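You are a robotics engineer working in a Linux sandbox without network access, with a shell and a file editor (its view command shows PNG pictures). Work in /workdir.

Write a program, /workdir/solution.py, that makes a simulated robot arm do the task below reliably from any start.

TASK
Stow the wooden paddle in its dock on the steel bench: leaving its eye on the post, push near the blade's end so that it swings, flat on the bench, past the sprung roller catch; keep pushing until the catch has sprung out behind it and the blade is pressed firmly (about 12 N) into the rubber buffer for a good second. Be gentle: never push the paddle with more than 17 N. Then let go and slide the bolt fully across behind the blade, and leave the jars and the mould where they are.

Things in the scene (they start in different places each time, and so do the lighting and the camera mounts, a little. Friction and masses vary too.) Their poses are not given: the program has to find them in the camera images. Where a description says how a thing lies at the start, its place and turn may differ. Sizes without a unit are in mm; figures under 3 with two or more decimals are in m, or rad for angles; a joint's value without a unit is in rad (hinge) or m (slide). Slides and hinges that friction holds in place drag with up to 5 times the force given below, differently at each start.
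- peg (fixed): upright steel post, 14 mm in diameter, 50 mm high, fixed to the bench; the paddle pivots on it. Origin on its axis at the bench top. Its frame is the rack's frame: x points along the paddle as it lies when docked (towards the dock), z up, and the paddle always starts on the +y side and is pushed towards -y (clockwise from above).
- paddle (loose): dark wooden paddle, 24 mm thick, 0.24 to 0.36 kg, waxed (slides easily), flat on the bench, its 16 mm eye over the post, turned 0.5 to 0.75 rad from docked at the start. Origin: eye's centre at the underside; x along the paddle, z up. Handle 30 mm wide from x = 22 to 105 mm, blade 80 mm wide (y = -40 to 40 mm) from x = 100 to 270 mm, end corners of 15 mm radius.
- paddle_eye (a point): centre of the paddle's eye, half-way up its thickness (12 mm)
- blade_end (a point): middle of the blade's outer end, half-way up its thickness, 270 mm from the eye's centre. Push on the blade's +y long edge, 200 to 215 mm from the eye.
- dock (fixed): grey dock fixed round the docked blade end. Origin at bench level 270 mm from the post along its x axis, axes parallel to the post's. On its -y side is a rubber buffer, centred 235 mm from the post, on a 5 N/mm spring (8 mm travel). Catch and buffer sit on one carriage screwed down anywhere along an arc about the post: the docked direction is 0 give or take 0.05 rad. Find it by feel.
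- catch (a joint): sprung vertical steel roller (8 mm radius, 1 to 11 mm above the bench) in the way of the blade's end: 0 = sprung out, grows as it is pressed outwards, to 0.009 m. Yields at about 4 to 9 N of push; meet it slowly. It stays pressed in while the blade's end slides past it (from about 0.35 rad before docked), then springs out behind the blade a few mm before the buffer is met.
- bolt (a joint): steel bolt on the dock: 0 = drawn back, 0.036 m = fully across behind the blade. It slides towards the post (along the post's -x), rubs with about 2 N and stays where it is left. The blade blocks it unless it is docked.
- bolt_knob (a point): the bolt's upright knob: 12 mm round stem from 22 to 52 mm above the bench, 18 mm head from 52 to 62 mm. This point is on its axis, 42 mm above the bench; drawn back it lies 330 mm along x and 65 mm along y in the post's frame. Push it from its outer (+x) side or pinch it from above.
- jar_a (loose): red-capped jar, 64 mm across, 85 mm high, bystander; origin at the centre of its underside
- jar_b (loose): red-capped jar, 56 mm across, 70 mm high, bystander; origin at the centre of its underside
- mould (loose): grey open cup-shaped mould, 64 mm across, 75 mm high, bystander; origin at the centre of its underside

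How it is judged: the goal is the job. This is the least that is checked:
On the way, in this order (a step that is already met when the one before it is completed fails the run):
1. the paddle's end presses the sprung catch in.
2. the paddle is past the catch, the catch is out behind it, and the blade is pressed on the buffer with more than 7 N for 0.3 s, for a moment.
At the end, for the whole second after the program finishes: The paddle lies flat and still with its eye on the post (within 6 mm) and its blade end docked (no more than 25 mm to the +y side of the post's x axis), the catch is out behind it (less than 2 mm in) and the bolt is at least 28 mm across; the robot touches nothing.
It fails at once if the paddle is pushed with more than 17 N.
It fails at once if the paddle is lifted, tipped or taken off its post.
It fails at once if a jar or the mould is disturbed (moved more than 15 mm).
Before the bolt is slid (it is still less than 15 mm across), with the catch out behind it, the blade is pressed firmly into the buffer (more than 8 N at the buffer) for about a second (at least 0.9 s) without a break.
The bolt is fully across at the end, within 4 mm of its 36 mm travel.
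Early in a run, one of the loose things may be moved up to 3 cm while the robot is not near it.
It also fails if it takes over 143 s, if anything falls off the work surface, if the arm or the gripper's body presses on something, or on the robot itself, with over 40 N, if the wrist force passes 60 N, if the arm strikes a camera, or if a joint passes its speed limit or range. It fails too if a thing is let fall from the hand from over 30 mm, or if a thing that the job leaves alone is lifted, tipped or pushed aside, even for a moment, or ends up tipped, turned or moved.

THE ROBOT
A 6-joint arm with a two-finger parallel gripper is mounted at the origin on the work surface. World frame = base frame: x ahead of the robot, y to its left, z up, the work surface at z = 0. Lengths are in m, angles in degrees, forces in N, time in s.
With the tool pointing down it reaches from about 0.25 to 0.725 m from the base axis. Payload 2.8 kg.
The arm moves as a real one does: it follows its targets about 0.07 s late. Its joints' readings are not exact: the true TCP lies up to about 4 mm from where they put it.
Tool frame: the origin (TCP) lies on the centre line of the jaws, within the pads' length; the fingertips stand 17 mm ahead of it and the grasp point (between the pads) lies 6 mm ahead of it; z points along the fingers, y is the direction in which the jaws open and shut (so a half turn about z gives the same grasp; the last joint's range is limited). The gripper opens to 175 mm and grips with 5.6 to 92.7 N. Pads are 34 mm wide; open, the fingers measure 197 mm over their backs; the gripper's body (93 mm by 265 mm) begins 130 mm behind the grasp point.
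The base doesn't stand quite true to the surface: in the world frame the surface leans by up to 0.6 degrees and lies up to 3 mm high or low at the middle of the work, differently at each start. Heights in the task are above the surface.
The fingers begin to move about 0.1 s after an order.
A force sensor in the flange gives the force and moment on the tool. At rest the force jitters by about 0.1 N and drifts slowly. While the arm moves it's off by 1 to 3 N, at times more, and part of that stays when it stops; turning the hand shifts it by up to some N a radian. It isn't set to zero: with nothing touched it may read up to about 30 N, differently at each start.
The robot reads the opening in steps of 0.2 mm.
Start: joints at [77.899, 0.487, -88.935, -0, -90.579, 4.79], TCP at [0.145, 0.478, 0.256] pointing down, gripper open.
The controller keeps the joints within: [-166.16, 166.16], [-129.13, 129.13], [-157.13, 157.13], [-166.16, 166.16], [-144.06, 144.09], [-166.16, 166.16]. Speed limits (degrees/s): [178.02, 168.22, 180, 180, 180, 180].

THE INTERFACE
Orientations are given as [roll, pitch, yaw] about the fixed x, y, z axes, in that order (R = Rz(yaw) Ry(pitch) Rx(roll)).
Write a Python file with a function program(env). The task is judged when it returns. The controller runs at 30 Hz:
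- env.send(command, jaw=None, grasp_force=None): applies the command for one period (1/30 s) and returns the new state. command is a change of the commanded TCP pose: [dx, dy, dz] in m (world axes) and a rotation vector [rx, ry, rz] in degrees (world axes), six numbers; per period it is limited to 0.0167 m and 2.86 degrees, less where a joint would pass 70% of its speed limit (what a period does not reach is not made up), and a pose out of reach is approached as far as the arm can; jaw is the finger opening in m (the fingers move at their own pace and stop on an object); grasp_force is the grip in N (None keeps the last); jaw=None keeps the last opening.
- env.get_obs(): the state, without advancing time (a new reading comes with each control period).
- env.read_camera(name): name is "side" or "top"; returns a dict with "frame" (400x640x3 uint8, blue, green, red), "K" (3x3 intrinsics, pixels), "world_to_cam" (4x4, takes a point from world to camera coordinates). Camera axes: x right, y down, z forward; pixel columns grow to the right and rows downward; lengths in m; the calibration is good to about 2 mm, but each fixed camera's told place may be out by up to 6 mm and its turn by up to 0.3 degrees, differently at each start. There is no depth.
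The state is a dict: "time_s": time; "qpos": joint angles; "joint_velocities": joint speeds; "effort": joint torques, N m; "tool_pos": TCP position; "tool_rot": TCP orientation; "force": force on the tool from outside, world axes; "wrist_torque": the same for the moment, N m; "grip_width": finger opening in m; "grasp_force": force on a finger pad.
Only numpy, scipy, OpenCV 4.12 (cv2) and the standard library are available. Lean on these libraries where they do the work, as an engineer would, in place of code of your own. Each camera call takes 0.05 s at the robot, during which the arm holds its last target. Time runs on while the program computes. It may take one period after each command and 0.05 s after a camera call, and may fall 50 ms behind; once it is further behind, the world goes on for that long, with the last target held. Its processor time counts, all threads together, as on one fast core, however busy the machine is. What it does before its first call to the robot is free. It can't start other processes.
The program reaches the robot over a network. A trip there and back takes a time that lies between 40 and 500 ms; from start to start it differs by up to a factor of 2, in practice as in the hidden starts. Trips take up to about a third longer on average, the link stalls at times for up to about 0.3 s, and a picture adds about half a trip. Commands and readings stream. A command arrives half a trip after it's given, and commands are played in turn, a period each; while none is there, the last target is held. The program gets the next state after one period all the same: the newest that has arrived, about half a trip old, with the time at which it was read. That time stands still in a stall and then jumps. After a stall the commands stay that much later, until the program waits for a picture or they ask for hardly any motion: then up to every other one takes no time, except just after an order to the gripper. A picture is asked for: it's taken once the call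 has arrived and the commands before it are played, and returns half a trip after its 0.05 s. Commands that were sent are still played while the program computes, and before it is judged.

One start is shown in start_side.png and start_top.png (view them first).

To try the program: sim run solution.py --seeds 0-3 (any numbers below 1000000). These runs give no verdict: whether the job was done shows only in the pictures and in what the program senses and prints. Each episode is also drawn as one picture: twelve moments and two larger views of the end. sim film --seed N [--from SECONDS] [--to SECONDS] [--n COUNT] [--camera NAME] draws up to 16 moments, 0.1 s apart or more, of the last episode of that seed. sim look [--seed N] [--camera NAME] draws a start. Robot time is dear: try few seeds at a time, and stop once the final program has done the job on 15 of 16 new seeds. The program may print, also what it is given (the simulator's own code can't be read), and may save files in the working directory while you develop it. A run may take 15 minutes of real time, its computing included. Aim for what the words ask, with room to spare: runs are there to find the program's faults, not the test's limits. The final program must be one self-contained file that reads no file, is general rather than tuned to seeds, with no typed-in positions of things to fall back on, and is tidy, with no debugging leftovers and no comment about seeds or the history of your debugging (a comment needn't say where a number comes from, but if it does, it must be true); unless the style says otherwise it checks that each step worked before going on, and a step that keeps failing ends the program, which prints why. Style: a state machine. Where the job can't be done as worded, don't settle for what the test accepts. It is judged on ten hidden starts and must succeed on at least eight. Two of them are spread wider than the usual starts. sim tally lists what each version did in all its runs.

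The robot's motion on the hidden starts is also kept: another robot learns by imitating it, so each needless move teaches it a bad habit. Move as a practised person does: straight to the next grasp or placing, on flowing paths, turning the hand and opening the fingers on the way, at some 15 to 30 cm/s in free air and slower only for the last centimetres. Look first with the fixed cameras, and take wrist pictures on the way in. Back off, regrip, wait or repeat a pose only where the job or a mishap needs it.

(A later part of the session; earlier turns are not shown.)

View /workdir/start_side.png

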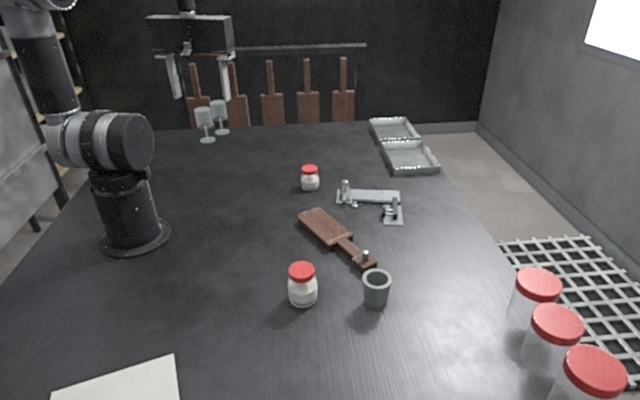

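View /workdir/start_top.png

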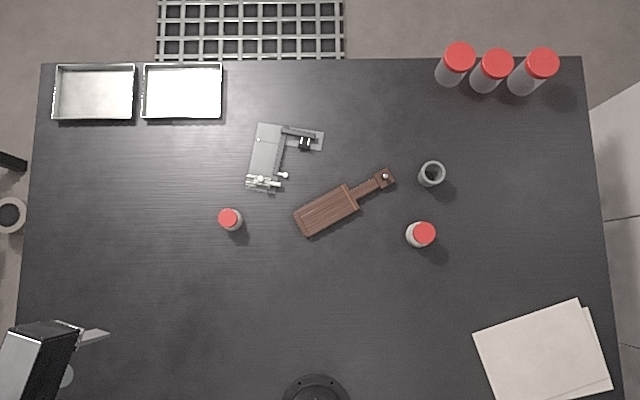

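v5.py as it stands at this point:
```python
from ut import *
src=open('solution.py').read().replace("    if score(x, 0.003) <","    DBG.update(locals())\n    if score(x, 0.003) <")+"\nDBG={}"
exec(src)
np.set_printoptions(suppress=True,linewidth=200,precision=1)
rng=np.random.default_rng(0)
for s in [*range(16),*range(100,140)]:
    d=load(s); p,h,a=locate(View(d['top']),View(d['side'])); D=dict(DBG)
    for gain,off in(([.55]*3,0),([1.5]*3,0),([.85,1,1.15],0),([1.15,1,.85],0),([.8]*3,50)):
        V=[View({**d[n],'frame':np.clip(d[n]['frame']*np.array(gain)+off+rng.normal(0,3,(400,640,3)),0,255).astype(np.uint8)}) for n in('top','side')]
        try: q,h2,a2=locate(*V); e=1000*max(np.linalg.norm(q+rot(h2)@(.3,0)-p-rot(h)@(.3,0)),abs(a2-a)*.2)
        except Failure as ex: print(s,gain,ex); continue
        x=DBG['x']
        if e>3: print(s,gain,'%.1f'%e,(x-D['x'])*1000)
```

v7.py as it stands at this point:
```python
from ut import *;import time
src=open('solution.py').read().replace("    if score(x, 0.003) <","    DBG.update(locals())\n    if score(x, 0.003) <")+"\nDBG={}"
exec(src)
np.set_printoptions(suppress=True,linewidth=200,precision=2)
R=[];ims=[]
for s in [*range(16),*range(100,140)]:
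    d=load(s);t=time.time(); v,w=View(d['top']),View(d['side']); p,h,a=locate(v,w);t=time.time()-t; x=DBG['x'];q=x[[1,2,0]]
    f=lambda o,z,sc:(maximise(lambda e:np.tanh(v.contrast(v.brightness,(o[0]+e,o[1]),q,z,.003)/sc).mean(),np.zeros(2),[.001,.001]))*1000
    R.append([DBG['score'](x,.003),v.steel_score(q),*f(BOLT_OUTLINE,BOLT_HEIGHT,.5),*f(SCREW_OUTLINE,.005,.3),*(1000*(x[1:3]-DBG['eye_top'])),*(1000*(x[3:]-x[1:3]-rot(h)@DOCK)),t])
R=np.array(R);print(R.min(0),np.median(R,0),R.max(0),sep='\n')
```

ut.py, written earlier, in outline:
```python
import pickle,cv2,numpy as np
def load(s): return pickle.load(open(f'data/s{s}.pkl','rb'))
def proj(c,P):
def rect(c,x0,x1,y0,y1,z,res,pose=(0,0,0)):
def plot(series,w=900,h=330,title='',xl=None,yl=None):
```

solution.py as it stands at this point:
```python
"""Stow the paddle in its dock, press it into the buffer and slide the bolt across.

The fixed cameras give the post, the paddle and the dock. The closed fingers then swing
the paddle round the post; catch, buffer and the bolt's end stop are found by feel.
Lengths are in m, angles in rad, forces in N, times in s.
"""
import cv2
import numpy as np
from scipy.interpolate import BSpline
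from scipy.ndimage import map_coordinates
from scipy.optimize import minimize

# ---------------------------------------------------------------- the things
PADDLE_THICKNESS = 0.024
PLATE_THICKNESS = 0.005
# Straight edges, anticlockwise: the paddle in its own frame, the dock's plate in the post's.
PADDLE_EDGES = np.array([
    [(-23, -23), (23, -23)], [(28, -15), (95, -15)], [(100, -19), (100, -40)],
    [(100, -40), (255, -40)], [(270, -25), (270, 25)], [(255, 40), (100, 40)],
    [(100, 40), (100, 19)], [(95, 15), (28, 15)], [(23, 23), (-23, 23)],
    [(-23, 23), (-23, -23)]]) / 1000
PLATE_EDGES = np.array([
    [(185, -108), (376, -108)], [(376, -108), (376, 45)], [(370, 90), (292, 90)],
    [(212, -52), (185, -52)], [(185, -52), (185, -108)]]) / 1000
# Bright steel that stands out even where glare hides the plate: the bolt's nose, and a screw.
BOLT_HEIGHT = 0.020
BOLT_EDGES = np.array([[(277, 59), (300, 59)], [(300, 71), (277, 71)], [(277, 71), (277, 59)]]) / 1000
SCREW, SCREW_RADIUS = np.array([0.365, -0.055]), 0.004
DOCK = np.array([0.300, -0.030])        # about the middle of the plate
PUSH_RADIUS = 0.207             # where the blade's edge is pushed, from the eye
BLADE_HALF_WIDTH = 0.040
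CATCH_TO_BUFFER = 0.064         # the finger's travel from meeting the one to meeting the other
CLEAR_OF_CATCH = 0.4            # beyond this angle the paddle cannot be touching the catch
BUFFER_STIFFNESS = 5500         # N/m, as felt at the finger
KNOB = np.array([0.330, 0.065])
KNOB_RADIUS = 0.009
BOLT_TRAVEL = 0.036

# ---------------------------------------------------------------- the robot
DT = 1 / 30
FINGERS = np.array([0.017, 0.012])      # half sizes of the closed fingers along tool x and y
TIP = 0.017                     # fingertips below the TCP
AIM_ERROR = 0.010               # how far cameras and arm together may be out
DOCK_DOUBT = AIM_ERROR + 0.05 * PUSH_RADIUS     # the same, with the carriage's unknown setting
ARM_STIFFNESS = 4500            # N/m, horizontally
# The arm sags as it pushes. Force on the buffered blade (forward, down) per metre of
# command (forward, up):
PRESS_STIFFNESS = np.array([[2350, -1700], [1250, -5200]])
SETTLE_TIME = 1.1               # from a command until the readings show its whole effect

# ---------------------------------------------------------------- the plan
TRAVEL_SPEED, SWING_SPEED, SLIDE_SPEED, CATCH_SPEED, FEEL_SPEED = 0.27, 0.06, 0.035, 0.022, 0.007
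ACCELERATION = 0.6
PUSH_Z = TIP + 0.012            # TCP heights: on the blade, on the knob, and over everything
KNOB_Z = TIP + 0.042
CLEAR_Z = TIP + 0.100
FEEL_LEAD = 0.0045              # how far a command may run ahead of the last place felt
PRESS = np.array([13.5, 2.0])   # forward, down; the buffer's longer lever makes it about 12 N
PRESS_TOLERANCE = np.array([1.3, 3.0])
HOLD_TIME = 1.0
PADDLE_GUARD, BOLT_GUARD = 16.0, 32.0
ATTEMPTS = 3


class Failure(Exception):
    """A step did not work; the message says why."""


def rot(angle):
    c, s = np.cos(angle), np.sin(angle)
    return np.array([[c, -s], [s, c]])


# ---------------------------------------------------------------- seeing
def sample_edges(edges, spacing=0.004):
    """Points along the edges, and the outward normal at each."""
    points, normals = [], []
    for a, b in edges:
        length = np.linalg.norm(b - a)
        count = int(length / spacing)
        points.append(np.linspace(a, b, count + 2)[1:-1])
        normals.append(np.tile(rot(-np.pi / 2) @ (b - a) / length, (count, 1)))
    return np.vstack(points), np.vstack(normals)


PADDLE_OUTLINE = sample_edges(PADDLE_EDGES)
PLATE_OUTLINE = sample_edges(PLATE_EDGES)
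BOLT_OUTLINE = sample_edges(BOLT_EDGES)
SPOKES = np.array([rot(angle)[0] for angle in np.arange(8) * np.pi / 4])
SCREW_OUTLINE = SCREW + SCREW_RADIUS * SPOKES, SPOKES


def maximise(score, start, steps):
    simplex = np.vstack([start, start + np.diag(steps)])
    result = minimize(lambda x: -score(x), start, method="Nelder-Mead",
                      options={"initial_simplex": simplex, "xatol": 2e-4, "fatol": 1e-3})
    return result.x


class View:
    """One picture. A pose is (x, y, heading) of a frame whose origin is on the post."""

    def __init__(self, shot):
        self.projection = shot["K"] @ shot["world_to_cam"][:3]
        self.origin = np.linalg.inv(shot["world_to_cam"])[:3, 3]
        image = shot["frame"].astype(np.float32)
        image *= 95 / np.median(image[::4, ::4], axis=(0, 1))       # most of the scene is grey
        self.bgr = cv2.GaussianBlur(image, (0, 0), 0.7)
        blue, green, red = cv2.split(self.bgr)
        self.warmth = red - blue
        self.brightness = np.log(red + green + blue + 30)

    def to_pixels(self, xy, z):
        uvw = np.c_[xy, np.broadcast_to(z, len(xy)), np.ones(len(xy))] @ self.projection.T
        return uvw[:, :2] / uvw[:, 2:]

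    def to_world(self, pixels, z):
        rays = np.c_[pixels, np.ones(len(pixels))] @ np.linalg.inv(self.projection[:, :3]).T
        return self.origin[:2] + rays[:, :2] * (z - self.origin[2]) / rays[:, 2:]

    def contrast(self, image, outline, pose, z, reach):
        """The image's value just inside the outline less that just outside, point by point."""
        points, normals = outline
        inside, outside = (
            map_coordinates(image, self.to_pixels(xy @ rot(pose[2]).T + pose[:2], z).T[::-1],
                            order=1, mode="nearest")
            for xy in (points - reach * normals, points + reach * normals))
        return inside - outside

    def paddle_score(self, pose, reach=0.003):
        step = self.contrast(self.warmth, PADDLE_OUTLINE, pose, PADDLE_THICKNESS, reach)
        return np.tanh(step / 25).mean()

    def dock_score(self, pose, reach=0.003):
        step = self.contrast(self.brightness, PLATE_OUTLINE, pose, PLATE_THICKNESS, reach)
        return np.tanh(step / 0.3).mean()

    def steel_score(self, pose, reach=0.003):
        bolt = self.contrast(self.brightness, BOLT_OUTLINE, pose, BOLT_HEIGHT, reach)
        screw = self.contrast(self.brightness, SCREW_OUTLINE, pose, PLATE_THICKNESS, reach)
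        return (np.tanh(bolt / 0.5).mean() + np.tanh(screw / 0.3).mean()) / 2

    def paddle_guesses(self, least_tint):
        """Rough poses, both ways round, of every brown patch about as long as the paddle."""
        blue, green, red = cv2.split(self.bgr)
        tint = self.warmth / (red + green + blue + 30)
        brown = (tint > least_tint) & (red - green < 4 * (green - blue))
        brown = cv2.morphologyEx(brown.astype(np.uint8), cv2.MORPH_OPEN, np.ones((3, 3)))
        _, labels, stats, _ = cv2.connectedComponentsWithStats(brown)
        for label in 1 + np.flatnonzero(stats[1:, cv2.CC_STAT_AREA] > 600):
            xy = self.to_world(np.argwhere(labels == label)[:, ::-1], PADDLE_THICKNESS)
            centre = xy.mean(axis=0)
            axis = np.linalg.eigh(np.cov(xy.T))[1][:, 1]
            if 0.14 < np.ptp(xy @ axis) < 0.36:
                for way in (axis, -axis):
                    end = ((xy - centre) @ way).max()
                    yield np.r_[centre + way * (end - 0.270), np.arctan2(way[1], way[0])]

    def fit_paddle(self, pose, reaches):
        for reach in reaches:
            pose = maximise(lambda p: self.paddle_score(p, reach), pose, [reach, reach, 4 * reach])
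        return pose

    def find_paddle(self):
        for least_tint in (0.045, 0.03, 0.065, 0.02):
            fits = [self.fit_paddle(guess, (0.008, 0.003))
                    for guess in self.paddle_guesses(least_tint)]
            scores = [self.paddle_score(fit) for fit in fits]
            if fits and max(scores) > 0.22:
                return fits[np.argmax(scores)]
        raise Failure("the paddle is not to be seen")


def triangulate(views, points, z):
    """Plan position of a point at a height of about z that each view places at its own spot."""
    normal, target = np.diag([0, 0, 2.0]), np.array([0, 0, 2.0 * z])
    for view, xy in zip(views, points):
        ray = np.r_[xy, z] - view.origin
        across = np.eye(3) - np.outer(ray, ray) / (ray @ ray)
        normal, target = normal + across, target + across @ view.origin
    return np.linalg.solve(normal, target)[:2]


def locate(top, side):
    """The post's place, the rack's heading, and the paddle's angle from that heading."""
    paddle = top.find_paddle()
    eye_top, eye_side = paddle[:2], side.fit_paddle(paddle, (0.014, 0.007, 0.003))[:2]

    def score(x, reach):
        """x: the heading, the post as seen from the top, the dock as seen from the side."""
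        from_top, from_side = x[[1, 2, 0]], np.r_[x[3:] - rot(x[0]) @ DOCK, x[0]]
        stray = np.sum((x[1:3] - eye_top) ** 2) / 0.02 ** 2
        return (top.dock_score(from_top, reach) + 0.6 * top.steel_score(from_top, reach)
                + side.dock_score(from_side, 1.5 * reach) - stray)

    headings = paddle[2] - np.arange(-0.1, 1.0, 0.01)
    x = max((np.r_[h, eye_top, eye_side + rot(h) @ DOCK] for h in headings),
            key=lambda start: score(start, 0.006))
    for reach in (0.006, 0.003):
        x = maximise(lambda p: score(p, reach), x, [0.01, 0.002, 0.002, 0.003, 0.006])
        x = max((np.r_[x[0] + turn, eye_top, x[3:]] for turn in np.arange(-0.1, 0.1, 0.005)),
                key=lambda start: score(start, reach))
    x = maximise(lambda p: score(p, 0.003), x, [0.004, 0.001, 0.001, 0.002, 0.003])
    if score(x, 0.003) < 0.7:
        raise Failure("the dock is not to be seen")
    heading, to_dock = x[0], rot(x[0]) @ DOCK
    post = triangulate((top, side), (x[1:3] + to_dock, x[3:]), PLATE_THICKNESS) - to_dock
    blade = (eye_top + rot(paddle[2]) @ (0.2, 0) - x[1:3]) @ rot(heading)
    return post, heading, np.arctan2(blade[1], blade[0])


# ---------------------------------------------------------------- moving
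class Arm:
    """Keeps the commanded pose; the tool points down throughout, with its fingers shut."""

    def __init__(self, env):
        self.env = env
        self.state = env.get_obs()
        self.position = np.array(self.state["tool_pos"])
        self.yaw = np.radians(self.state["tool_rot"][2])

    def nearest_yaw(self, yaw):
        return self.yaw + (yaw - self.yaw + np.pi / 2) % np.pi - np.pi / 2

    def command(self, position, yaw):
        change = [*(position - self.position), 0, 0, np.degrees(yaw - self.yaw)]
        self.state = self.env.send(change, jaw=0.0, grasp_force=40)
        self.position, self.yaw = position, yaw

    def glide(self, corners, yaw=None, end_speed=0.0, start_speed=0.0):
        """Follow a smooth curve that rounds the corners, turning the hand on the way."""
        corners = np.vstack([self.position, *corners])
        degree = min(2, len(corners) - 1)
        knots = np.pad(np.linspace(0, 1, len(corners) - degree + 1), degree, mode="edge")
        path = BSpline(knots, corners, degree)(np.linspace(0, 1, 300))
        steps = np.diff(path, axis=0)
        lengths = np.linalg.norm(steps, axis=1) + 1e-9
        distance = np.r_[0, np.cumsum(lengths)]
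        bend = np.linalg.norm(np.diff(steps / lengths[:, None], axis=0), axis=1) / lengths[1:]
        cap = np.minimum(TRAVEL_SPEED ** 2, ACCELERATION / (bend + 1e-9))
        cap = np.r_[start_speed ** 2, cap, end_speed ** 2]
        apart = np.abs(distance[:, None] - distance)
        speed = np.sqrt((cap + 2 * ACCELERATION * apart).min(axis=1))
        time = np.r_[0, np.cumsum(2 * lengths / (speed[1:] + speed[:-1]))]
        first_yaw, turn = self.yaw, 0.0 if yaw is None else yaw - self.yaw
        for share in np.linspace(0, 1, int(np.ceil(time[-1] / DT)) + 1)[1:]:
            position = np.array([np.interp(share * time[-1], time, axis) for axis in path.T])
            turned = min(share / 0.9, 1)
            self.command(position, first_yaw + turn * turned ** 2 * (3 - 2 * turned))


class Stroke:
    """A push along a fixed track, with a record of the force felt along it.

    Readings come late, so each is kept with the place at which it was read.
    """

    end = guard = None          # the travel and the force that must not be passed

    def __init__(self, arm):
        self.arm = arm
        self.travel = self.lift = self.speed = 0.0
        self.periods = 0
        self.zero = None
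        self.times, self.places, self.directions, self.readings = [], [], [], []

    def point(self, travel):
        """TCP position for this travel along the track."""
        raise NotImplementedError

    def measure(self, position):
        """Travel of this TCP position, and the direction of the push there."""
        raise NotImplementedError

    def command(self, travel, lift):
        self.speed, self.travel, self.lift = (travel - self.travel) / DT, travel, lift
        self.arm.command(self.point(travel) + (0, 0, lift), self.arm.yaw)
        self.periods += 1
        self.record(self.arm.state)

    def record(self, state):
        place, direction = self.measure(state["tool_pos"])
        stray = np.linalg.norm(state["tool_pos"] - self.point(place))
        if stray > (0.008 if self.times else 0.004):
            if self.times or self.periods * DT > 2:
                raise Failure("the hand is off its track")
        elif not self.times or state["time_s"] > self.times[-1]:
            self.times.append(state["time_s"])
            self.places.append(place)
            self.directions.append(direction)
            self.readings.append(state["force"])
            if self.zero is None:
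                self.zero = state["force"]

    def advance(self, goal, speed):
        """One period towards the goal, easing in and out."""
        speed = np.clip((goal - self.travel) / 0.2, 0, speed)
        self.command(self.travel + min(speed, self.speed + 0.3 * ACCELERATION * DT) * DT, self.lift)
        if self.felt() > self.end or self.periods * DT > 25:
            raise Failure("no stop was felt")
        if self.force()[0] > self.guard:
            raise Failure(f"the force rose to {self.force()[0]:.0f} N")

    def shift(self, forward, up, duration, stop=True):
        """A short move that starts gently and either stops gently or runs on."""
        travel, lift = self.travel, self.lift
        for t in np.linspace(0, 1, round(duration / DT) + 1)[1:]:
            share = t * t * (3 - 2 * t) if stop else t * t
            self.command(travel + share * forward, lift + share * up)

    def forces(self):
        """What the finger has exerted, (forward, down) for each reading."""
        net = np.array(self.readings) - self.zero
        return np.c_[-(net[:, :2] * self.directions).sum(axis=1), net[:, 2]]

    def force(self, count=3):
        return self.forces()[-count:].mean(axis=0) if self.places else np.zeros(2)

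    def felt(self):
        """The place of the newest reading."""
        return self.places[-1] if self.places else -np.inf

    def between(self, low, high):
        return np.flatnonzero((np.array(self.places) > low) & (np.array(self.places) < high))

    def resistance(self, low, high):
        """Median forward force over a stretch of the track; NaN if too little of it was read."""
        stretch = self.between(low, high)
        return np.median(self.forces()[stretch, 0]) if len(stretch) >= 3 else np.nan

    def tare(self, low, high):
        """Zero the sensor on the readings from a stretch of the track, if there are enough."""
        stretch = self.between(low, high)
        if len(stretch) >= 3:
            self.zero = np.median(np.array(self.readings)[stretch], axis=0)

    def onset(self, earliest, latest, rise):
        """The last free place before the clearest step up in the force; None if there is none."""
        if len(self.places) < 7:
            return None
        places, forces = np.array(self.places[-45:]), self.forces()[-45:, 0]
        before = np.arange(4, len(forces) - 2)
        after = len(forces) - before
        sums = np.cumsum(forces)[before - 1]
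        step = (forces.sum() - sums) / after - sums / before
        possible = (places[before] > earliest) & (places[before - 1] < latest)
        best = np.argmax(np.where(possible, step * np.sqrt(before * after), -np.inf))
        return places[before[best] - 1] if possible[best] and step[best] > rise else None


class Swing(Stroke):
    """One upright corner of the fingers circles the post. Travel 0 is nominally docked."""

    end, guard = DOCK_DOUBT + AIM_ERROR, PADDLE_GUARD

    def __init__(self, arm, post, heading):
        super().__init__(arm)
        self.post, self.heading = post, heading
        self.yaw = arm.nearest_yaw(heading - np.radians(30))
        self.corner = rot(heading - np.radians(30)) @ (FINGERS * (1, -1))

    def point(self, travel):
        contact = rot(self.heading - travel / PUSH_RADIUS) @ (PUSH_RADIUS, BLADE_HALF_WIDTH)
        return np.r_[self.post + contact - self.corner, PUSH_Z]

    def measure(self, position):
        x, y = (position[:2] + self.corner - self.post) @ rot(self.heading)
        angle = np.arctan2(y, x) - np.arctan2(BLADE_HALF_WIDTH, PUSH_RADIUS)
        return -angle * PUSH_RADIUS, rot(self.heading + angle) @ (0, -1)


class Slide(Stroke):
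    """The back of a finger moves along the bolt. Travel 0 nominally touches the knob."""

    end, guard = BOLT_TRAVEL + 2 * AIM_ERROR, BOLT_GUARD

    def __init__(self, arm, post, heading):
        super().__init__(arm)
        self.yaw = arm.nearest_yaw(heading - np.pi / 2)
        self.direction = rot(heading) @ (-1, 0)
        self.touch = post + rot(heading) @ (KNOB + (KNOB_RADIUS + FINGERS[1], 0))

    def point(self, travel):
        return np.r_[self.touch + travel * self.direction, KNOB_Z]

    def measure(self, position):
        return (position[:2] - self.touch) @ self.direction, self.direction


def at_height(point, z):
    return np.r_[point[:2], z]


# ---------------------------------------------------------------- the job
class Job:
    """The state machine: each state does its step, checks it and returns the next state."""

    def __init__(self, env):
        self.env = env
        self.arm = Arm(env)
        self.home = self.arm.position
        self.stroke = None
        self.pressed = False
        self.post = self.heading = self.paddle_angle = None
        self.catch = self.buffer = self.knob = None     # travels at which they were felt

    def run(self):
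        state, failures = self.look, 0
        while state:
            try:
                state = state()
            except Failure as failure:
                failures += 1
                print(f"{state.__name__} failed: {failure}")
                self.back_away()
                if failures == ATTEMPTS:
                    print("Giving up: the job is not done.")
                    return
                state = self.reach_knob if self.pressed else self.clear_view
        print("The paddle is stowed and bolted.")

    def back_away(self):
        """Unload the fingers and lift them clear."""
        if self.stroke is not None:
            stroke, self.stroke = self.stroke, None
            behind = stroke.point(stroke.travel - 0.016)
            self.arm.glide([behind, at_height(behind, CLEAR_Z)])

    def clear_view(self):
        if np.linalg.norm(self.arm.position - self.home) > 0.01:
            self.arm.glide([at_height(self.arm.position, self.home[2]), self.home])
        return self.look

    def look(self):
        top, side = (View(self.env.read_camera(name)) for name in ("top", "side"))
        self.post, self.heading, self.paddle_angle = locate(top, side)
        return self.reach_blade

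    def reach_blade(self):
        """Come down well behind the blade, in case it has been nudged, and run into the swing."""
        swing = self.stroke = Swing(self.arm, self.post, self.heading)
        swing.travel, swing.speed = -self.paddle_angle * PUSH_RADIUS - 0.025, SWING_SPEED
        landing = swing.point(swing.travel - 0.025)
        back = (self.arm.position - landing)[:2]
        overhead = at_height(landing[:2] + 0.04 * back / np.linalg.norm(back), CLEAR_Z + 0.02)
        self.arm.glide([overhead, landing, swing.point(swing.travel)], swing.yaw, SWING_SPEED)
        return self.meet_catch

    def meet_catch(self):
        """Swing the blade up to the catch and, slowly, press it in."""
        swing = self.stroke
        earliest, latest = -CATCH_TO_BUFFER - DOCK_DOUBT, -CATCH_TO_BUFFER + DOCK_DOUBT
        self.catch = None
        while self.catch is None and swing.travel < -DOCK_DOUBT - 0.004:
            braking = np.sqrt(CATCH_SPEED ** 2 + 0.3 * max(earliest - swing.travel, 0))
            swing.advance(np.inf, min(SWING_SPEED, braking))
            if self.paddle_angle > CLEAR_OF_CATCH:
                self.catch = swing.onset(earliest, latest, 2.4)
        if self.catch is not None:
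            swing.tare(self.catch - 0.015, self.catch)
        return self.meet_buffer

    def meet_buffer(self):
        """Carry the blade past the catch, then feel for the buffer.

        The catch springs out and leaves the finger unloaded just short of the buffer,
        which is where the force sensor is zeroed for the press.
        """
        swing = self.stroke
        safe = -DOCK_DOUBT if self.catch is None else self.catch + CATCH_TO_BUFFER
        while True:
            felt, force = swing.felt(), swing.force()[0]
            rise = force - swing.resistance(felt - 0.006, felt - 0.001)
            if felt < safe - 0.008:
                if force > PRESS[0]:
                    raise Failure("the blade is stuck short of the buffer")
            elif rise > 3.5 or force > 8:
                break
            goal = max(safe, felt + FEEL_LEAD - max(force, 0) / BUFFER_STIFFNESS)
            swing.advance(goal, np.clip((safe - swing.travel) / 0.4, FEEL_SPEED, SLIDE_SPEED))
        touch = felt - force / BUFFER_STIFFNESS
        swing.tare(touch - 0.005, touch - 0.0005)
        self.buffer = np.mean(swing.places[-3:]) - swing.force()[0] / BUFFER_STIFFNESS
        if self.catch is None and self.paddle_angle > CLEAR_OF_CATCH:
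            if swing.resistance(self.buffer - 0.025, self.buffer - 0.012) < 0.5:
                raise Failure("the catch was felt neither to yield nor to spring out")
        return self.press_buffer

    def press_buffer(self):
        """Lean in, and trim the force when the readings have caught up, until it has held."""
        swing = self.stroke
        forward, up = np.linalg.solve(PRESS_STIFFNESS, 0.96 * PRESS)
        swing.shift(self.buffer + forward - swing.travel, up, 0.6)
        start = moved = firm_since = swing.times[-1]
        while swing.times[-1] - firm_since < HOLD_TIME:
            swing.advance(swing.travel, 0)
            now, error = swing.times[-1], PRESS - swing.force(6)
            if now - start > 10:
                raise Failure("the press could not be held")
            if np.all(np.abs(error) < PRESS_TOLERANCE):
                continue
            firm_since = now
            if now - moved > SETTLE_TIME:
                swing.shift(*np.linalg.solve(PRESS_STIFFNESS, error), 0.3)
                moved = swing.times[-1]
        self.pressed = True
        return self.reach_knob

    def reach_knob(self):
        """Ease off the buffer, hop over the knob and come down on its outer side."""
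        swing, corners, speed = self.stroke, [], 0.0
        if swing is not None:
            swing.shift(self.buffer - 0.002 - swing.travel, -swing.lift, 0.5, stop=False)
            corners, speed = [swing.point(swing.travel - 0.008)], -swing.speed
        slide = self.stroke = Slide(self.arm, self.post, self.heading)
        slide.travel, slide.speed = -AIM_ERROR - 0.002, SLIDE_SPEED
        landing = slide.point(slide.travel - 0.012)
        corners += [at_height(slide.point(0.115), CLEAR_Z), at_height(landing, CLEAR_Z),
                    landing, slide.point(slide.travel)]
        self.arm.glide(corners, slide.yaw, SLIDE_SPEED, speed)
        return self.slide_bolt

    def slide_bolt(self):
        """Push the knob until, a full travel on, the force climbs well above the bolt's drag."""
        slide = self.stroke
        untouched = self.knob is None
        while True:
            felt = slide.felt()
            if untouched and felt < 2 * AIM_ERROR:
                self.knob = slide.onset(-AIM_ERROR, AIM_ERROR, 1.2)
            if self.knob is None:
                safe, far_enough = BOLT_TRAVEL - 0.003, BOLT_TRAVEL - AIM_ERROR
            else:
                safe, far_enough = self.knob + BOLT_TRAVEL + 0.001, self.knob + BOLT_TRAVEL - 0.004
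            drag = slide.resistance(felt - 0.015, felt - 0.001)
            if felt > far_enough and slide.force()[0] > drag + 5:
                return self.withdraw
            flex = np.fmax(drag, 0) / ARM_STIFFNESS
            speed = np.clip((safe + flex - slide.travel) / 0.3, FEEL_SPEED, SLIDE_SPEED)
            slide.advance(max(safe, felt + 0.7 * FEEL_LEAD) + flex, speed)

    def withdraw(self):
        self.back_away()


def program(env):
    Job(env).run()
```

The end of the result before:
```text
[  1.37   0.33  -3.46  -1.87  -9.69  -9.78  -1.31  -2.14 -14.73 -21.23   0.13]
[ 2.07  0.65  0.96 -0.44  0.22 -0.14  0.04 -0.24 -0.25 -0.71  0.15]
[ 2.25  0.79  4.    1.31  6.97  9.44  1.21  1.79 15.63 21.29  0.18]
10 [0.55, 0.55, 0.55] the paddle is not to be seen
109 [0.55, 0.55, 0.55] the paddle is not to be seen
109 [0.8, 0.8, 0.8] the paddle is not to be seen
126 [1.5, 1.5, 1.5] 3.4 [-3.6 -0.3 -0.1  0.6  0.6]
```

```bash
cd /workdir; python3 - <<'E'
s=open('solution.py').read()
def rep(a,b):
    global s
    assert a in s,a
    s=s.replace(a,b)
rep("""        blue, green, red = cv2.split(self.bgr)
        tint = self.warmth / (red""","""        blue, green, red = cv2.split(cv2.GaussianBlur(self.bgr, (0, 0), 1.5))
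        tint = (red - blue) / (red""")
rep("score(x, 0.003) < 0.7","score(x, 0.003) < 0.8")
open('solution.py','w').write(s)
open('t5.py','w').write(s+'''
def program(env):
    a=Arm(env); d=np.array([np.cos(.95),np.sin(.95)])
    for z in (.117,.059):
        a.glide([np.r_[d*.66,.15],np.r_[d*.66,z]])
        for i in range(110):
            a.command(np.r_[d*(.66+i*.0015),z],a.yaw)
            if i%10==0 and i>40: o=a.state; print(z,round(.66+i*.0015,3),round(np.hypot(*o['tool_pos'][:2]),3),o['tool_pos'][2].round(3),o['tool_rot'].round(1),o['qpos'].round(0))
        for i in range(40): a.command(a.position,a.yaw)
        o=a.state; print('end',np.hypot(*o['tool_pos'][:2]),o['tool_pos'],o['tool_rot'],o['qpos'].round(0))
        a.position=o['tool_pos'].copy()
''')
E
python3 v5.py; python3 v7.py; sim run t5.py --seeds 3
python3 - <<'E'
from ut import *; from solution import *
R=[]
for s in [*range(16),*range(100,140)]:
    d=load(s);p,h,a=locate(View(d['top']),View(d['side']));R.append([np.linalg.norm(p+rot(h)@(.375,.065)),*p,h])
print(np.min(R,0),np.max(R,0))
E
```

```text
12 [0.55, 0.55, 0.55] 3.3 [ 0.2  0.2  0.2 -0.  -0. ]
126 [1.5, 1.5, 1.5] 3.4 [-3.3 -0.3 -0.1  0.6  0.6]
[  1.37   0.33  -3.46  -1.7   -9.59  -9.83  -1.29  -2.13 -14.76 -21.14   0.14]
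[ 2.07  0.65  1.03 -0.47  0.25 -0.22  0.02 -0.22 -0.27 -0.68  0.16]
[ 2.25  0.79  4.    1.22  7.07  9.53  1.24  1.71 15.64 21.34  0.19]
seed 3: ran (14.42 s)
  peaks (forces smoothed over 0.04 s; joint_speed as a share of its limit): {'wrist_N': 3.94, 'joint_speed': 0.55}
  printed:
    0.117 0.735 0.706 0.117 [-180.    -0.    73.1] [ 58.  37. -60.   0. -83. -15.]
    0.117 0.75 0.721 0.117 [-180.    -0.    73.1] [ 58.  40. -56.   0. -84. -15.]
    0.117 0.765 0.734 0.117 [-180.    -0.    73.1] [ 58.  43. -52.   0. -85. -15.]
    0.117 0.78 0.751 0.117 [-180.    -0.    73.1] [ 58.  47. -46.   0. -87. -15.]
    0.117 0.795 0.764 0.117 [-180.    -0.    73.1] [ 58.  50. -41.   0. -89. -16.]
    0.117 0.81 0.781 0.117 [-180.    -0.    73.1] [ 57.  54. -34.   0. -91. -16.]
    end 0.8207898392386259 [0.47743373 0.66764736 0.11808478] [179.93157794  -0.2625681   73.10727512] [  57.   75.   -0.    0. -105.  -16.]
    0.059 0.735 0.705 0.057 [179.9  -0.2  73.2] [  58.  116.   64.   -0. -129.  -15.]
    0.059 0.75 0.721 0.057 [179.9  -0.2  73.1] [  58.  113.   60.   -0. -127.  -15.]
    0.059 0.765 0.736 0.057 [179.9  -0.2  73.1] [  58.  111.   56.   -0. -125.  -15.]
    0.059 0.78 0.749 0.057 [179.9  -0.2  73.1] [  58.  109.   52.   -0. -123.  -15.]
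    0.059 0.795 0.763 0.057 [179.9  -0.2  73.1] [  58.  106.   47.   -0. -121.  -16.]
    0.059 0.81 0.779 0.057 [179.9  -0.2  73.1] [  58.  103.   42.   -0. -119.  -16.]
    end 0.8232025469998112 [0.47890475 0.66956155 0.05753597] [ 1.79941476e+02 -1.58096626e-01  7.31061015e+01] [  57.   90.   18.   -0. -108.  -16.]
seed 3 drawn, picture: /workdir/pics/film_87_3.png
1 run
[ 0.53644598  0.51989225 -0.27769941  1.2988659 ] [ 0.71532927  0.66531523 -0.01845374  1.55265028]
```

```bash
cd /workdir; python3 - <<'E'
s=open('solution.py').read()
def rep(a,b):
    global s
    assert a in s,a
    s=s.replace(a,b)
rep("""        self.pressed = True
""","""        peak = np.linalg.norm(np.array(swing.readings) - swing.zero, axis=1).max()
        print(f"Held the blade on the buffer with {swing.force(20)[0]:.1f} N (peak {peak:.1f} N).")
        self.pressed = True
""")
rep("""                return self.withdraw
""","""                print(f"The bolt met its stop after {1000 * (felt - (self.knob or 0)):.0f} mm.")
                return self.withdraw
""")
rep("""BOLT_EDGES = np.array([[(277""","""BOLT_EDGES = np.array([
    [(277""")
open('solution.py','w').write(s)
t=s+open('dbg_tail.py').read()
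t=t.replace("""            felt, force = swing.felt(), swing.force()[0]
""","""            felt, force = swing.felt(), swing.force()[0]
            if 'a' not in INJ and swing.travel>-.03: INJ.add('a'); raise Failure('injected')
""").replace("""            felt = slide.felt()
""","""            felt = slide.felt()
            if 'b' not in INJ and felt>.004 and self.knob is not None: INJ.add('b'); raise Failure('injected')
""")+"\nINJ=set()\n"
open('t6.py','w').write(t)
t=s+open('dbg_tail.py').read()
t=t.replace("""            if now - start > 10:""","""            if now - start > 10 or not INJ and not INJ.add(1):""")+"\nINJ=set()\n"
open('t7.py','w').write(t)
E
sim run t6.py --seeds 5; sim run t7.py --seeds 6; rm data/r_*; cat solution.py; awk 'length>100' solution.py
```

```text
seed 5: ran (41.76 s, 0.24 s of it while the program computed)
  peaks (forces smoothed over 0.04 s; joint_speed as a share of its limit): {'wrist_N': 16.02, 'joint_speed': 0.47}
  printed:
    meet_buffer failed: injected
    Held the blade on the buffer with 12.7 N (peak 13.9 N).
    slide_bolt failed: injected
    The bolt met its stop after 37 mm.
    The paddle is stowed and bolted.
    ID 911584
seed 5 drawn, picture: /workdir/pics/film_88_5.png
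1 run
seed 6: ran (37.08 s, 0.24 s of it while the program computed)
  peaks (forces smoothed over 0.04 s; joint_speed as a share of its limit): {'wrist_N': 17.23, 'joint_speed': 0.46}
  printed:
    press_buffer failed: the press could not be held
    Held the blade on the buffer with 13.2 N (peak 13.8 N).
    The bolt met its stop after 36 mm.
    The paddle is stowed and bolted.
    ID 397530
seed 6 drawn, picture: /workdir/pics/film_89_6.png
1 run
"""Stow the paddle in its dock, press it into the buffer and slide the bolt across.

The fixed cameras give the post, the paddle and the dock. The closed fingers then swing
the paddle round the post; catch, buffer and the bolt's end stop are found by feel.
Lengths are in m, angles in rad, forces in N, times in s.
"""
import cv2
import numpy as np
from scipy.interpolate import BSpline
from scipy.ndimage import map_coordinates
from scipy.optimize import minimize

# ---------------------------------------------------------------- the things
PADDLE_THICKNESS = 0.024
PLATE_THICKNESS = 0.005
# Straight edges, anticlockwise: the paddle in its own frame, the dock's plate in the post's.
PADDLE_EDGES = np.array([
    [(-23, -23), (23, -23)], [(28, -15), (95, -15)], [(100, -19), (100, -40)],
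    [(100, -40), (255, -40)], [(270, -25), (270, 25)], [(255, 40), (100, 40)],
    [(100, 40), (100, 19)], [(95, 15), (28, 15)], [(23, 23), (-23, 23)],
    [(-23, 23), (-23, -23)]]) / 1000
PLATE_EDGES = np.array([
    [(185, -108), (376, -108)], [(376, -108), (376, 45)], [(370, 90), (292, 90)],
    [(212, -52), (185, -52)], [(185, -52), (185, -108)]]) / 1000
# Bright steel that stands out even where glare hides the plate: the bolt's nose, and a screw.
BOLT_HEIGHT = 0.020
BOLT_EDGES = np.array([
    [(277, 59), (300, 59)], [(300, 71), (277, 71)], [(277, 71), (277, 59)]]) / 1000
SCREW, SCREW_RADIUS = np.array([0.365, -0.055]), 0.004
DOCK = np.array([0.300, -0.030])        # about the middle of the plate
PUSH_RADIUS = 0.207             # where the blade's edge is pushed, from the eye
BLADE_HALF_WIDTH = 0.040
CATCH_TO_BUFFER = 0.064         # the finger's travel from meeting the one to meeting the other
CLEAR_OF_CATCH = 0.4            # beyond this angle the paddle cannot be touching the catch
BUFFER_STIFFNESS = 5500         # N/m, as felt at the finger
KNOB = np.array([0.330, 0.065])
KNOB_RADIUS = 0.009
BOLT_TRAVEL = 0.036

# ---------------------------------------------------------------- the robot
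DT = 1 / 30
FINGERS = np.array([0.017, 0.012])      # half sizes of the closed fingers along tool x and y
TIP = 0.017                     # fingertips below the TCP
AIM_ERROR = 0.010               # how far cameras and arm together may be out
DOCK_DOUBT = AIM_ERROR + 0.05 * PUSH_RADIUS     # the same, with the carriage's unknown setting
ARM_STIFFNESS = 4500            # N/m, horizontally
# The arm sags as it pushes. Force on the buffered blade (forward, down) per metre of
# command (forward, up):
PRESS_STIFFNESS = np.array([[2350, -1700], [1250, -5200]])
SETTLE_TIME = 1.1               # from a command until the readings show its whole effect

# ---------------------------------------------------------------- the plan
TRAVEL_SPEED, SWING_SPEED, SLIDE_SPEED, CATCH_SPEED, FEEL_SPEED = 0.27, 0.06, 0.035, 0.022, 0.007
ACCELERATION = 0.6
PUSH_Z = TIP + 0.012            # TCP heights: on the blade, on the knob, and over everything
KNOB_Z = TIP + 0.042
CLEAR_Z = TIP + 0.100
FEEL_LEAD = 0.0045              # how far a command may run ahead of the last place felt
PRESS = np.array([13.5, 2.0])   # forward, down; the buffer's longer lever makes it about 12 N
PRESS_TOLERANCE = np.array([1.3, 3.0])
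HOLD_TIME = 1.0
PADDLE_GUARD, BOLT_GUARD = 16.0, 32.0
ATTEMPTS = 3


class Failure(Exception):
    """A step did not work; the message says why."""


def rot(angle):
    c, s = np.cos(angle), np.sin(angle)
    return np.array([[c, -s], [s, c]])


# ---------------------------------------------------------------- seeing
def sample_edges(edges, spacing=0.004):
    """Points along the edges, and the outward normal at each."""
    points, normals = [], []
    for a, b in edges:
        length = np.linalg.norm(b - a)
        count = int(length / spacing)
        points.append(np.linspace(a, b, count + 2)[1:-1])
        normals.append(np.tile(rot(-np.pi / 2) @ (b - a) / length, (count, 1)))
    return np.vstack(points), np.vstack(normals)


PADDLE_OUTLINE = sample_edges(PADDLE_EDGES)
PLATE_OUTLINE = sample_edges(PLATE_EDGES)
BOLT_OUTLINE = sample_edges(BOLT_EDGES)
SPOKES = np.array([rot(angle)[0] for angle in np.arange(8) * np.pi / 4])
SCREW_OUTLINE = SCREW + SCREW_RADIUS * SPOKES, SPOKES


def maximise(score, start, steps):
    simplex = np.vstack([start, start + np.diag(steps)])
    result = minimize(lambda x: -score(x), start, method="Nelder-Mead",
                      options={"initial_simplex": simplex, "xatol": 2e-4, "fatol": 1e-3})
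    return result.x


class View:
    """One picture. A pose is (x, y, heading) of a frame whose origin is on the post."""

    def __init__(self, shot):
        self.projection = shot["K"] @ shot["world_to_cam"][:3]
        self.origin = np.linalg.inv(shot["world_to_cam"])[:3, 3]
        image = shot["frame"].astype(np.float32)
        image *= 95 / np.median(image[::4, ::4], axis=(0, 1))       # most of the scene is grey
        self.bgr = cv2.GaussianBlur(image, (0, 0), 0.7)
        blue, green, red = cv2.split(self.bgr)
        self.warmth = red - blue
        self.brightness = np.log(red + green + blue + 30)

    def to_pixels(self, xy, z):
        uvw = np.c_[xy, np.broadcast_to(z, len(xy)), np.ones(len(xy))] @ self.projection.T
        return uvw[:, :2] / uvw[:, 2:]

    def to_world(self, pixels, z):
        rays = np.c_[pixels, np.ones(len(pixels))] @ np.linalg.inv(self.projection[:, :3]).T
        return self.origin[:2] + rays[:, :2] * (z - self.origin[2]) / rays[:, 2:]

    def contrast(self, image, outline, pose, z, reach):
        """The image's value just inside the outline less that just outside, point by point."""
        points, normals = outline
        inside, outside = (
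            map_coordinates(image, self.to_pixels(xy @ rot(pose[2]).T + pose[:2], z).T[::-1],
                            order=1, mode="nearest")
            for xy in (points - reach * normals, points + reach * normals))
        return inside - outside

    def paddle_score(self, pose, reach=0.003):
        step = self.contrast(self.warmth, PADDLE_OUTLINE, pose, PADDLE_THICKNESS, reach)
        return np.tanh(step / 25).mean()

    def dock_score(self, pose, reach=0.003):
        step = self.contrast(self.brightness, PLATE_OUTLINE, pose, PLATE_THICKNESS, reach)
        return np.tanh(step / 0.3).mean()

    def steel_score(self, pose, reach=0.003):
        bolt = self.contrast(self.brightness, BOLT_OUTLINE, pose, BOLT_HEIGHT, reach)
        screw = self.contrast(self.brightness, SCREW_OUTLINE, pose, PLATE_THICKNESS, reach)
        return (np.tanh(bolt / 0.5).mean() + np.tanh(screw / 0.3).mean()) / 2

    def paddle_guesses(self, least_tint):
        """Rough poses, both ways round, of every brown patch about as long as the paddle."""
        blue, green, red = cv2.split(cv2.GaussianBlur(self.bgr, (0, 0), 1.5))
        tint = (red - blue) / (red + green + blue + 30)
        brown = (tint > least_tint) & (red - green < 4 * (green - blue))
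        brown = cv2.morphologyEx(brown.astype(np.uint8), cv2.MORPH_OPEN, np.ones((3, 3)))
        _, labels, stats, _ = cv2.connectedComponentsWithStats(brown)
        for label in 1 + np.flatnonzero(stats[1:, cv2.CC_STAT_AREA] > 600):
            xy = self.to_world(np.argwhere(labels == label)[:, ::-1], PADDLE_THICKNESS)
            centre = xy.mean(axis=0)
            axis = np.linalg.eigh(np.cov(xy.T))[1][:, 1]
            if 0.14 < np.ptp(xy @ axis) < 0.36:
                for way in (axis, -axis):
                    end = ((xy - centre) @ way).max()
                    yield np.r_[centre + way * (end - 0.270), np.arctan2(way[1], way[0])]

    def fit_paddle(self, pose, reaches):
        for reach in reaches:
            pose = maximise(lambda p: self.paddle_score(p, reach), pose, [reach, reach, 4 * reach])
        return pose

    def find_paddle(self):
        for least_tint in (0.045, 0.03, 0.065, 0.02):
            fits = [self.fit_paddle(guess, (0.008, 0.003))
                    for guess in self.paddle_guesses(least_tint)]
            scores = [self.paddle_score(fit) for fit in fits]
            if fits and max(scores) > 0.22:
                return fits[np.argmax(scores)]
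        raise Failure("the paddle is not to be seen")


def triangulate(views, points, z):
    """Plan position of a point at a height of about z that each view places at its own spot."""
    normal, target = np.diag([0, 0, 2.0]), np.array([0, 0, 2.0 * z])
    for view, xy in zip(views, points):
        ray = np.r_[xy, z] - view.origin
        across = np.eye(3) - np.outer(ray, ray) / (ray @ ray)
        normal, target = normal + across, target + across @ view.origin
    return np.linalg.solve(normal, target)[:2]


def locate(top, side):
    """The post's place, the rack's heading, and the paddle's angle from that heading."""
    paddle = top.find_paddle()
    eye_top, eye_side = paddle[:2], side.fit_paddle(paddle, (0.014, 0.007, 0.003))[:2]

    def score(x, reach):
        """x: the heading, the post as seen from the top, the dock as seen from the side."""
        from_top, from_side = x[[1, 2, 0]], np.r_[x[3:] - rot(x[0]) @ DOCK, x[0]]
        stray = np.sum((x[1:3] - eye_top) ** 2) / 0.02 ** 2
        return (top.dock_score(from_top, reach) + 0.6 * top.steel_score(from_top, reach)
                + side.dock_score(from_side, 1.5 * reach) - stray)

    headings = paddle[2] - np.arange(-0.1, 1.0, 0.01)
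    x = max((np.r_[h, eye_top, eye_side + rot(h) @ DOCK] for h in headings),
            key=lambda start: score(start, 0.006))
    for reach in (0.006, 0.003):
        x = maximise(lambda p: score(p, reach), x, [0.01, 0.002, 0.002, 0.003, 0.006])
        x = max((np.r_[x[0] + turn, eye_top, x[3:]] for turn in np.arange(-0.1, 0.1, 0.005)),
                key=lambda start: score(start, reach))
    x = maximise(lambda p: score(p, 0.003), x, [0.004, 0.001, 0.001, 0.002, 0.003])
    if score(x, 0.003) < 0.8:
        raise Failure("the dock is not to be seen")
    heading, to_dock = x[0], rot(x[0]) @ DOCK
    post = triangulate((top, side), (x[1:3] + to_dock, x[3:]), PLATE_THICKNESS) - to_dock
    blade = (eye_top + rot(paddle[2]) @ (0.2, 0) - x[1:3]) @ rot(heading)
    return post, heading, np.arctan2(blade[1], blade[0])


# ---------------------------------------------------------------- moving
class Arm:
    """Keeps the commanded pose; the tool points down throughout, with its fingers shut."""

    def __init__(self, env):
        self.env = env
        self.state = env.get_obs()
        self.position = np.array(self.state["tool_pos"])
        self.yaw = np.radians(self.state["tool_rot"][2])

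    def nearest_yaw(self, yaw):
        return self.yaw + (yaw - self.yaw + np.pi / 2) % np.pi - np.pi / 2

    def command(self, position, yaw):
        change = [*(position - self.position), 0, 0, np.degrees(yaw - self.yaw)]
        self.state = self.env.send(change, jaw=0.0, grasp_force=40)
        self.position, self.yaw = position, yaw

    def glide(self, corners, yaw=None, end_speed=0.0, start_speed=0.0):
        """Follow a smooth curve that rounds the corners, turning the hand on the way."""
        corners = np.vstack([self.position, *corners])
        degree = min(2, len(corners) - 1)
        knots = np.pad(np.linspace(0, 1, len(corners) - degree + 1), degree, mode="edge")
        path = BSpline(knots, corners, degree)(np.linspace(0, 1, 300))
        steps = np.diff(path, axis=0)
        lengths = np.linalg.norm(steps, axis=1) + 1e-9
        distance = np.r_[0, np.cumsum(lengths)]
        bend = np.linalg.norm(np.diff(steps / lengths[:, None], axis=0), axis=1) / lengths[1:]
        cap = np.minimum(TRAVEL_SPEED ** 2, ACCELERATION / (bend + 1e-9))
        cap = np.r_[start_speed ** 2, cap, end_speed ** 2]
        apart = np.abs(distance[:, None] - distance)
        speed = np.sqrt((cap + 2 * ACCELERATION * apart).min(axis=1))
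        time = np.r_[0, np.cumsum(2 * lengths / (speed[1:] + speed[:-1]))]
        first_yaw, turn = self.yaw, 0.0 if yaw is None else yaw - self.yaw
        for share in np.linspace(0, 1, int(np.ceil(time[-1] / DT)) + 1)[1:]:
            position = np.array([np.interp(share * time[-1], time, axis) for axis in path.T])
            turned = min(share / 0.9, 1)
            self.command(position, first_yaw + turn * turned ** 2 * (3 - 2 * turned))


class Stroke:
    """A push along a fixed track, with a record of the force felt along it.

    Readings come late, so each is kept with the place at which it was read.
    """

    end = guard = None          # the travel and the force that must not be passed

    def __init__(self, arm):
        self.arm = arm
        self.travel = self.lift = self.speed = 0.0
        self.periods = 0
        self.zero = None
        self.times, self.places, self.directions, self.readings = [], [], [], []

    def point(self, travel):
        """TCP position for this travel along the track."""
        raise NotImplementedError

    def measure(self, position):
        """Travel of this TCP position, and the direction of the push there."""
        raise NotImplementedError

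    def command(self, travel, lift):
        self.speed, self.travel, self.lift = (travel - self.travel) / DT, travel, lift
        self.arm.command(self.point(travel) + (0, 0, lift), self.arm.yaw)
        self.periods += 1
        self.record(self.arm.state)

    def record(self, state):
        place, direction = self.measure(state["tool_pos"])
        stray = np.linalg.norm(state["tool_pos"] - self.point(place))
        if stray > (0.008 if self.times else 0.004):
            if self.times or self.periods * DT > 2:
                raise Failure("the hand is off its track")
        elif not self.times or state["time_s"] > self.times[-1]:
            self.times.append(state["time_s"])
            self.places.append(place)
            self.directions.append(direction)
            self.readings.append(state["force"])
            if self.zero is None:
                self.zero = state["force"]

    def advance(self, goal, speed):
        """One period towards the goal, easing in and out."""
        speed = np.clip((goal - self.travel) / 0.2, 0, speed)
        self.command(self.travel + min(speed, self.speed + 0.3 * ACCELERATION * DT) * DT, self.lift)
        if self.felt() > self.end or self.periods * DT > 25:
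            raise Failure("no stop was felt")
        if self.force()[0] > self.guard:
            raise Failure(f"the force rose to {self.force()[0]:.0f} N")

    def shift(self, forward, up, duration, stop=True):
        """A short move that starts gently and either stops gently or runs on."""
        travel, lift = self.travel, self.lift
        for t in np.linspace(0, 1, round(duration / DT) + 1)[1:]:
            share = t * t * (3 - 2 * t) if stop else t * t
            self.command(travel + share * forward, lift + share * up)

    def forces(self):
        """What the finger has exerted, (forward, down) for each reading."""
        net = np.array(self.readings) - self.zero
        return np.c_[-(net[:, :2] * self.directions).sum(axis=1), net[:, 2]]

    def force(self, count=3):
        return self.forces()[-count:].mean(axis=0) if self.places else np.zeros(2)

    def felt(self):
        """The place of the newest reading."""
        return self.places[-1] if self.places else -np.inf

    def between(self, low, high):
        return np.flatnonzero((np.array(self.places) > low) & (np.array(self.places) < high))

    def resistance(self, low, high):
        """Median forward force over a stretch of the track; NaN if too little of it was read."""
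        stretch = self.between(low, high)
        return np.median(self.forces()[stretch, 0]) if len(stretch) >= 3 else np.nan

    def tare(self, low, high):
        """Zero the sensor on the readings from a stretch of the track, if there are enough."""
        stretch = self.between(low, high)
        if len(stretch) >= 3:
            self.zero = np.median(np.array(self.readings)[stretch], axis=0)

    def onset(self, earliest, latest, rise):
        """The last free place before the clearest step up in the force; None if there is none."""
        if len(self.places) < 7:
            return None
        places, forces = np.array(self.places[-45:]), self.forces()[-45:, 0]
        before = np.arange(4, len(forces) - 2)
        after = len(forces) - before
        sums = np.cumsum(forces)[before - 1]
        step = (forces.sum() - sums) / after - sums / before
        possible = (places[before] > earliest) & (places[before - 1] < latest)
        best = np.argmax(np.where(possible, step * np.sqrt(before * after), -np.inf))
        return places[before[best] - 1] if possible[best] and step[best] > rise else None


class Swing(Stroke):
    """One upright corner of the fingers circles the post. Travel 0 is nominally docked."""

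    end, guard = DOCK_DOUBT + AIM_ERROR, PADDLE_GUARD

    def __init__(self, arm, post, heading):
        super().__init__(arm)
        self.post, self.heading = post, heading
        self.yaw = arm.nearest_yaw(heading - np.radians(30))
        self.corner = rot(heading - np.radians(30)) @ (FINGERS * (1, -1))

    def point(self, travel):
        contact = rot(self.heading - travel / PUSH_RADIUS) @ (PUSH_RADIUS, BLADE_HALF_WIDTH)
        return np.r_[self.post + contact - self.corner, PUSH_Z]

    def measure(self, position):
        x, y = (position[:2] + self.corner - self.post) @ rot(self.heading)
        angle = np.arctan2(y, x) - np.arctan2(BLADE_HALF_WIDTH, PUSH_RADIUS)
        return -angle * PUSH_RADIUS, rot(self.heading + angle) @ (0, -1)


class Slide(Stroke):
    """The back of a finger moves along the bolt. Travel 0 nominally touches the knob."""

    end, guard = BOLT_TRAVEL + 2 * AIM_ERROR, BOLT_GUARD

    def __init__(self, arm, post, heading):
        super().__init__(arm)
        self.yaw = arm.nearest_yaw(heading - np.pi / 2)
        self.direction = rot(heading) @ (-1, 0)
        self.touch = post + rot(heading) @ (KNOB + (KNOB_RADIUS + FINGERS[1], 0))

    def point(self, travel):
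        return np.r_[self.touch + travel * self.direction, KNOB_Z]

    def measure(self, position):
        return (position[:2] - self.touch) @ self.direction, self.direction


def at_height(point, z):
    return np.r_[point[:2], z]


# ---------------------------------------------------------------- the job
class Job:
    """The state machine: each state does its step, checks it and returns the next state."""

    def __init__(self, env):
        self.env = env
        self.arm = Arm(env)
        self.home = self.arm.position
        self.stroke = None
        self.pressed = False
        self.post = self.heading = self.paddle_angle = None
        self.catch = self.buffer = self.knob = None     # travels at which they were felt

    def run(self):
        state, failures = self.look, 0
        while state:
            try:
                state = state()
            except Failure as failure:
                failures += 1
                print(f"{state.__name__} failed: {failure}")
                self.back_away()
                if failures == ATTEMPTS:
                    print("Giving up: the job is not done.")
                    return
                state = self.reach_knob if self.pressed else self.clear_view
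        print("The paddle is stowed and bolted.")

    def back_away(self):
        """Unload the fingers and lift them clear."""
        if self.stroke is not None:
            stroke, self.stroke = self.stroke, None
            behind = stroke.point(stroke.travel - 0.016)
            self.arm.glide([behind, at_height(behind, CLEAR_Z)])

    def clear_view(self):
        if np.linalg.norm(self.arm.position - self.home) > 0.01:
            self.arm.glide([at_height(self.arm.position, self.home[2]), self.home])
        return self.look

    def look(self):
        top, side = (View(self.env.read_camera(name)) for name in ("top", "side"))
        self.post, self.heading, self.paddle_angle = locate(top, side)
        return self.reach_blade

    def reach_blade(self):
        """Come down well behind the blade, in case it has been nudged, and run into the swing."""
        swing = self.stroke = Swing(self.arm, self.post, self.heading)
        swing.travel, swing.speed = -self.paddle_angle * PUSH_RADIUS - 0.025, SWING_SPEED
        landing = swing.point(swing.travel - 0.025)
        back = (self.arm.position - landing)[:2]
        overhead = at_height(landing[:2] + 0.04 * back / np.linalg.norm(back), CLEAR_Z + 0.02)
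        self.arm.glide([overhead, landing, swing.point(swing.travel)], swing.yaw, SWING_SPEED)
        return self.meet_catch

    def meet_catch(self):
        """Swing the blade up to the catch and, slowly, press it in."""
        swing = self.stroke
        earliest, latest = -CATCH_TO_BUFFER - DOCK_DOUBT, -CATCH_TO_BUFFER + DOCK_DOUBT
        self.catch = None
        while self.catch is None and swing.travel < -DOCK_DOUBT - 0.004:
            braking = np.sqrt(CATCH_SPEED ** 2 + 0.3 * max(earliest - swing.travel, 0))
            swing.advance(np.inf, min(SWING_SPEED, braking))
            if self.paddle_angle > CLEAR_OF_CATCH:
                self.catch = swing.onset(earliest, latest, 2.4)
        if self.catch is not None:
            swing.tare(self.catch - 0.015, self.catch)
        return self.meet_buffer

    def meet_buffer(self):
        """Carry the blade past the catch, then feel for the buffer.

        The catch springs out and leaves the finger unloaded just short of the buffer,
        which is where the force sensor is zeroed for the press.
        """
        swing = self.stroke
        safe = -DOCK_DOUBT if self.catch is None else self.catch + CATCH_TO_BUFFER
        while True:
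            felt, force = swing.felt(), swing.force()[0]
            rise = force - swing.resistance(felt - 0.006, felt - 0.001)
            if felt < safe - 0.008:
                if force > PRESS[0]:
                    raise Failure("the blade is stuck short of the buffer")
            elif rise > 3.5 or force > 8:
                break
            goal = max(safe, felt + FEEL_LEAD - max(force, 0) / BUFFER_STIFFNESS)
            swing.advance(goal, np.clip((safe - swing.travel) / 0.4, FEEL_SPEED, SLIDE_SPEED))
        touch = felt - force / BUFFER_STIFFNESS
        swing.tare(touch - 0.005, touch - 0.0005)
        self.buffer = np.mean(swing.places[-3:]) - swing.force()[0] / BUFFER_STIFFNESS
        if self.catch is None and self.paddle_angle > CLEAR_OF_CATCH:
            if swing.resistance(self.buffer - 0.025, self.buffer - 0.012) < 0.5:
                raise Failure("the catch was felt neither to yield nor to spring out")
        return self.press_buffer

    def press_buffer(self):
        """Lean in, and trim the force when the readings have caught up, until it has held."""
        swing = self.stroke
        forward, up = np.linalg.solve(PRESS_STIFFNESS, 0.96 * PRESS)
        swing.shift(self.buffer + forward - swing.travel, up, 0.6)
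        start = moved = firm_since = swing.times[-1]
        while swing.times[-1] - firm_since < HOLD_TIME:
            swing.advance(swing.travel, 0)
            now, error = swing.times[-1], PRESS - swing.force(6)
            if now - start > 10:
                raise Failure("the press could not be held")
            if np.all(np.abs(error) < PRESS_TOLERANCE):
                continue
            firm_since = now
            if now - moved > SETTLE_TIME:
                swing.shift(*np.linalg.solve(PRESS_STIFFNESS, error), 0.3)
                moved = swing.times[-1]
        peak = np.linalg.norm(np.array(swing.readings) - swing.zero, axis=1).max()
        print(f"Held the blade on the buffer with {swing.force(20)[0]:.1f} N (peak {peak:.1f} N).")
        self.pressed = True
        return self.reach_knob

    def reach_knob(self):
        """Ease off the buffer, hop over the knob and come down on its outer side."""
        swing, corners, speed = self.stroke, [], 0.0
        if swing is not None:
            swing.shift(self.buffer - 0.002 - swing.travel, -swing.lift, 0.5, stop=False)
            corners, speed = [swing.point(swing.travel - 0.008)], -swing.speed
        slide = self.stroke = Slide(self.arm, self.post, self.heading)
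        slide.travel, slide.speed = -AIM_ERROR - 0.002, SLIDE_SPEED
        landing = slide.point(slide.travel - 0.012)
        corners += [at_height(slide.point(0.115), CLEAR_Z), at_height(landing, CLEAR_Z),
                    landing, slide.point(slide.travel)]
        self.arm.glide(corners, slide.yaw, SLIDE_SPEED, speed)
        return self.slide_bolt

    def slide_bolt(self):
        """Push the knob until, a full travel on, the force climbs well above the bolt's drag."""
        slide = self.stroke
        untouched = self.knob is None
        while True:
            felt = slide.felt()
            if untouched and felt < 2 * AIM_ERROR:
                self.knob = slide.onset(-AIM_ERROR, AIM_ERROR, 1.2)
            if self.knob is None:
                safe, far_enough = BOLT_TRAVEL - 0.003, BOLT_TRAVEL - AIM_ERROR
            else:
                safe, far_enough = self.knob + BOLT_TRAVEL + 0.001, self.knob + BOLT_TRAVEL - 0.004
            drag = slide.resistance(felt - 0.015, felt - 0.001)
            if felt > far_enough and slide.force()[0] > drag + 5:
                print(f"The bolt met its stop after {1000 * (felt - (self.knob or 0)):.0f} mm.")
                return self.withdraw
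            flex = np.fmax(drag, 0) / ARM_STIFFNESS
            speed = np.clip((safe + flex - slide.travel) / 0.3, FEEL_SPEED, SLIDE_SPEED)
            slide.advance(max(safe, felt + 0.7 * FEEL_LEAD) + flex, speed)

    def withdraw(self):
        self.back_away()


def program(env):
    Job(env).run()
```

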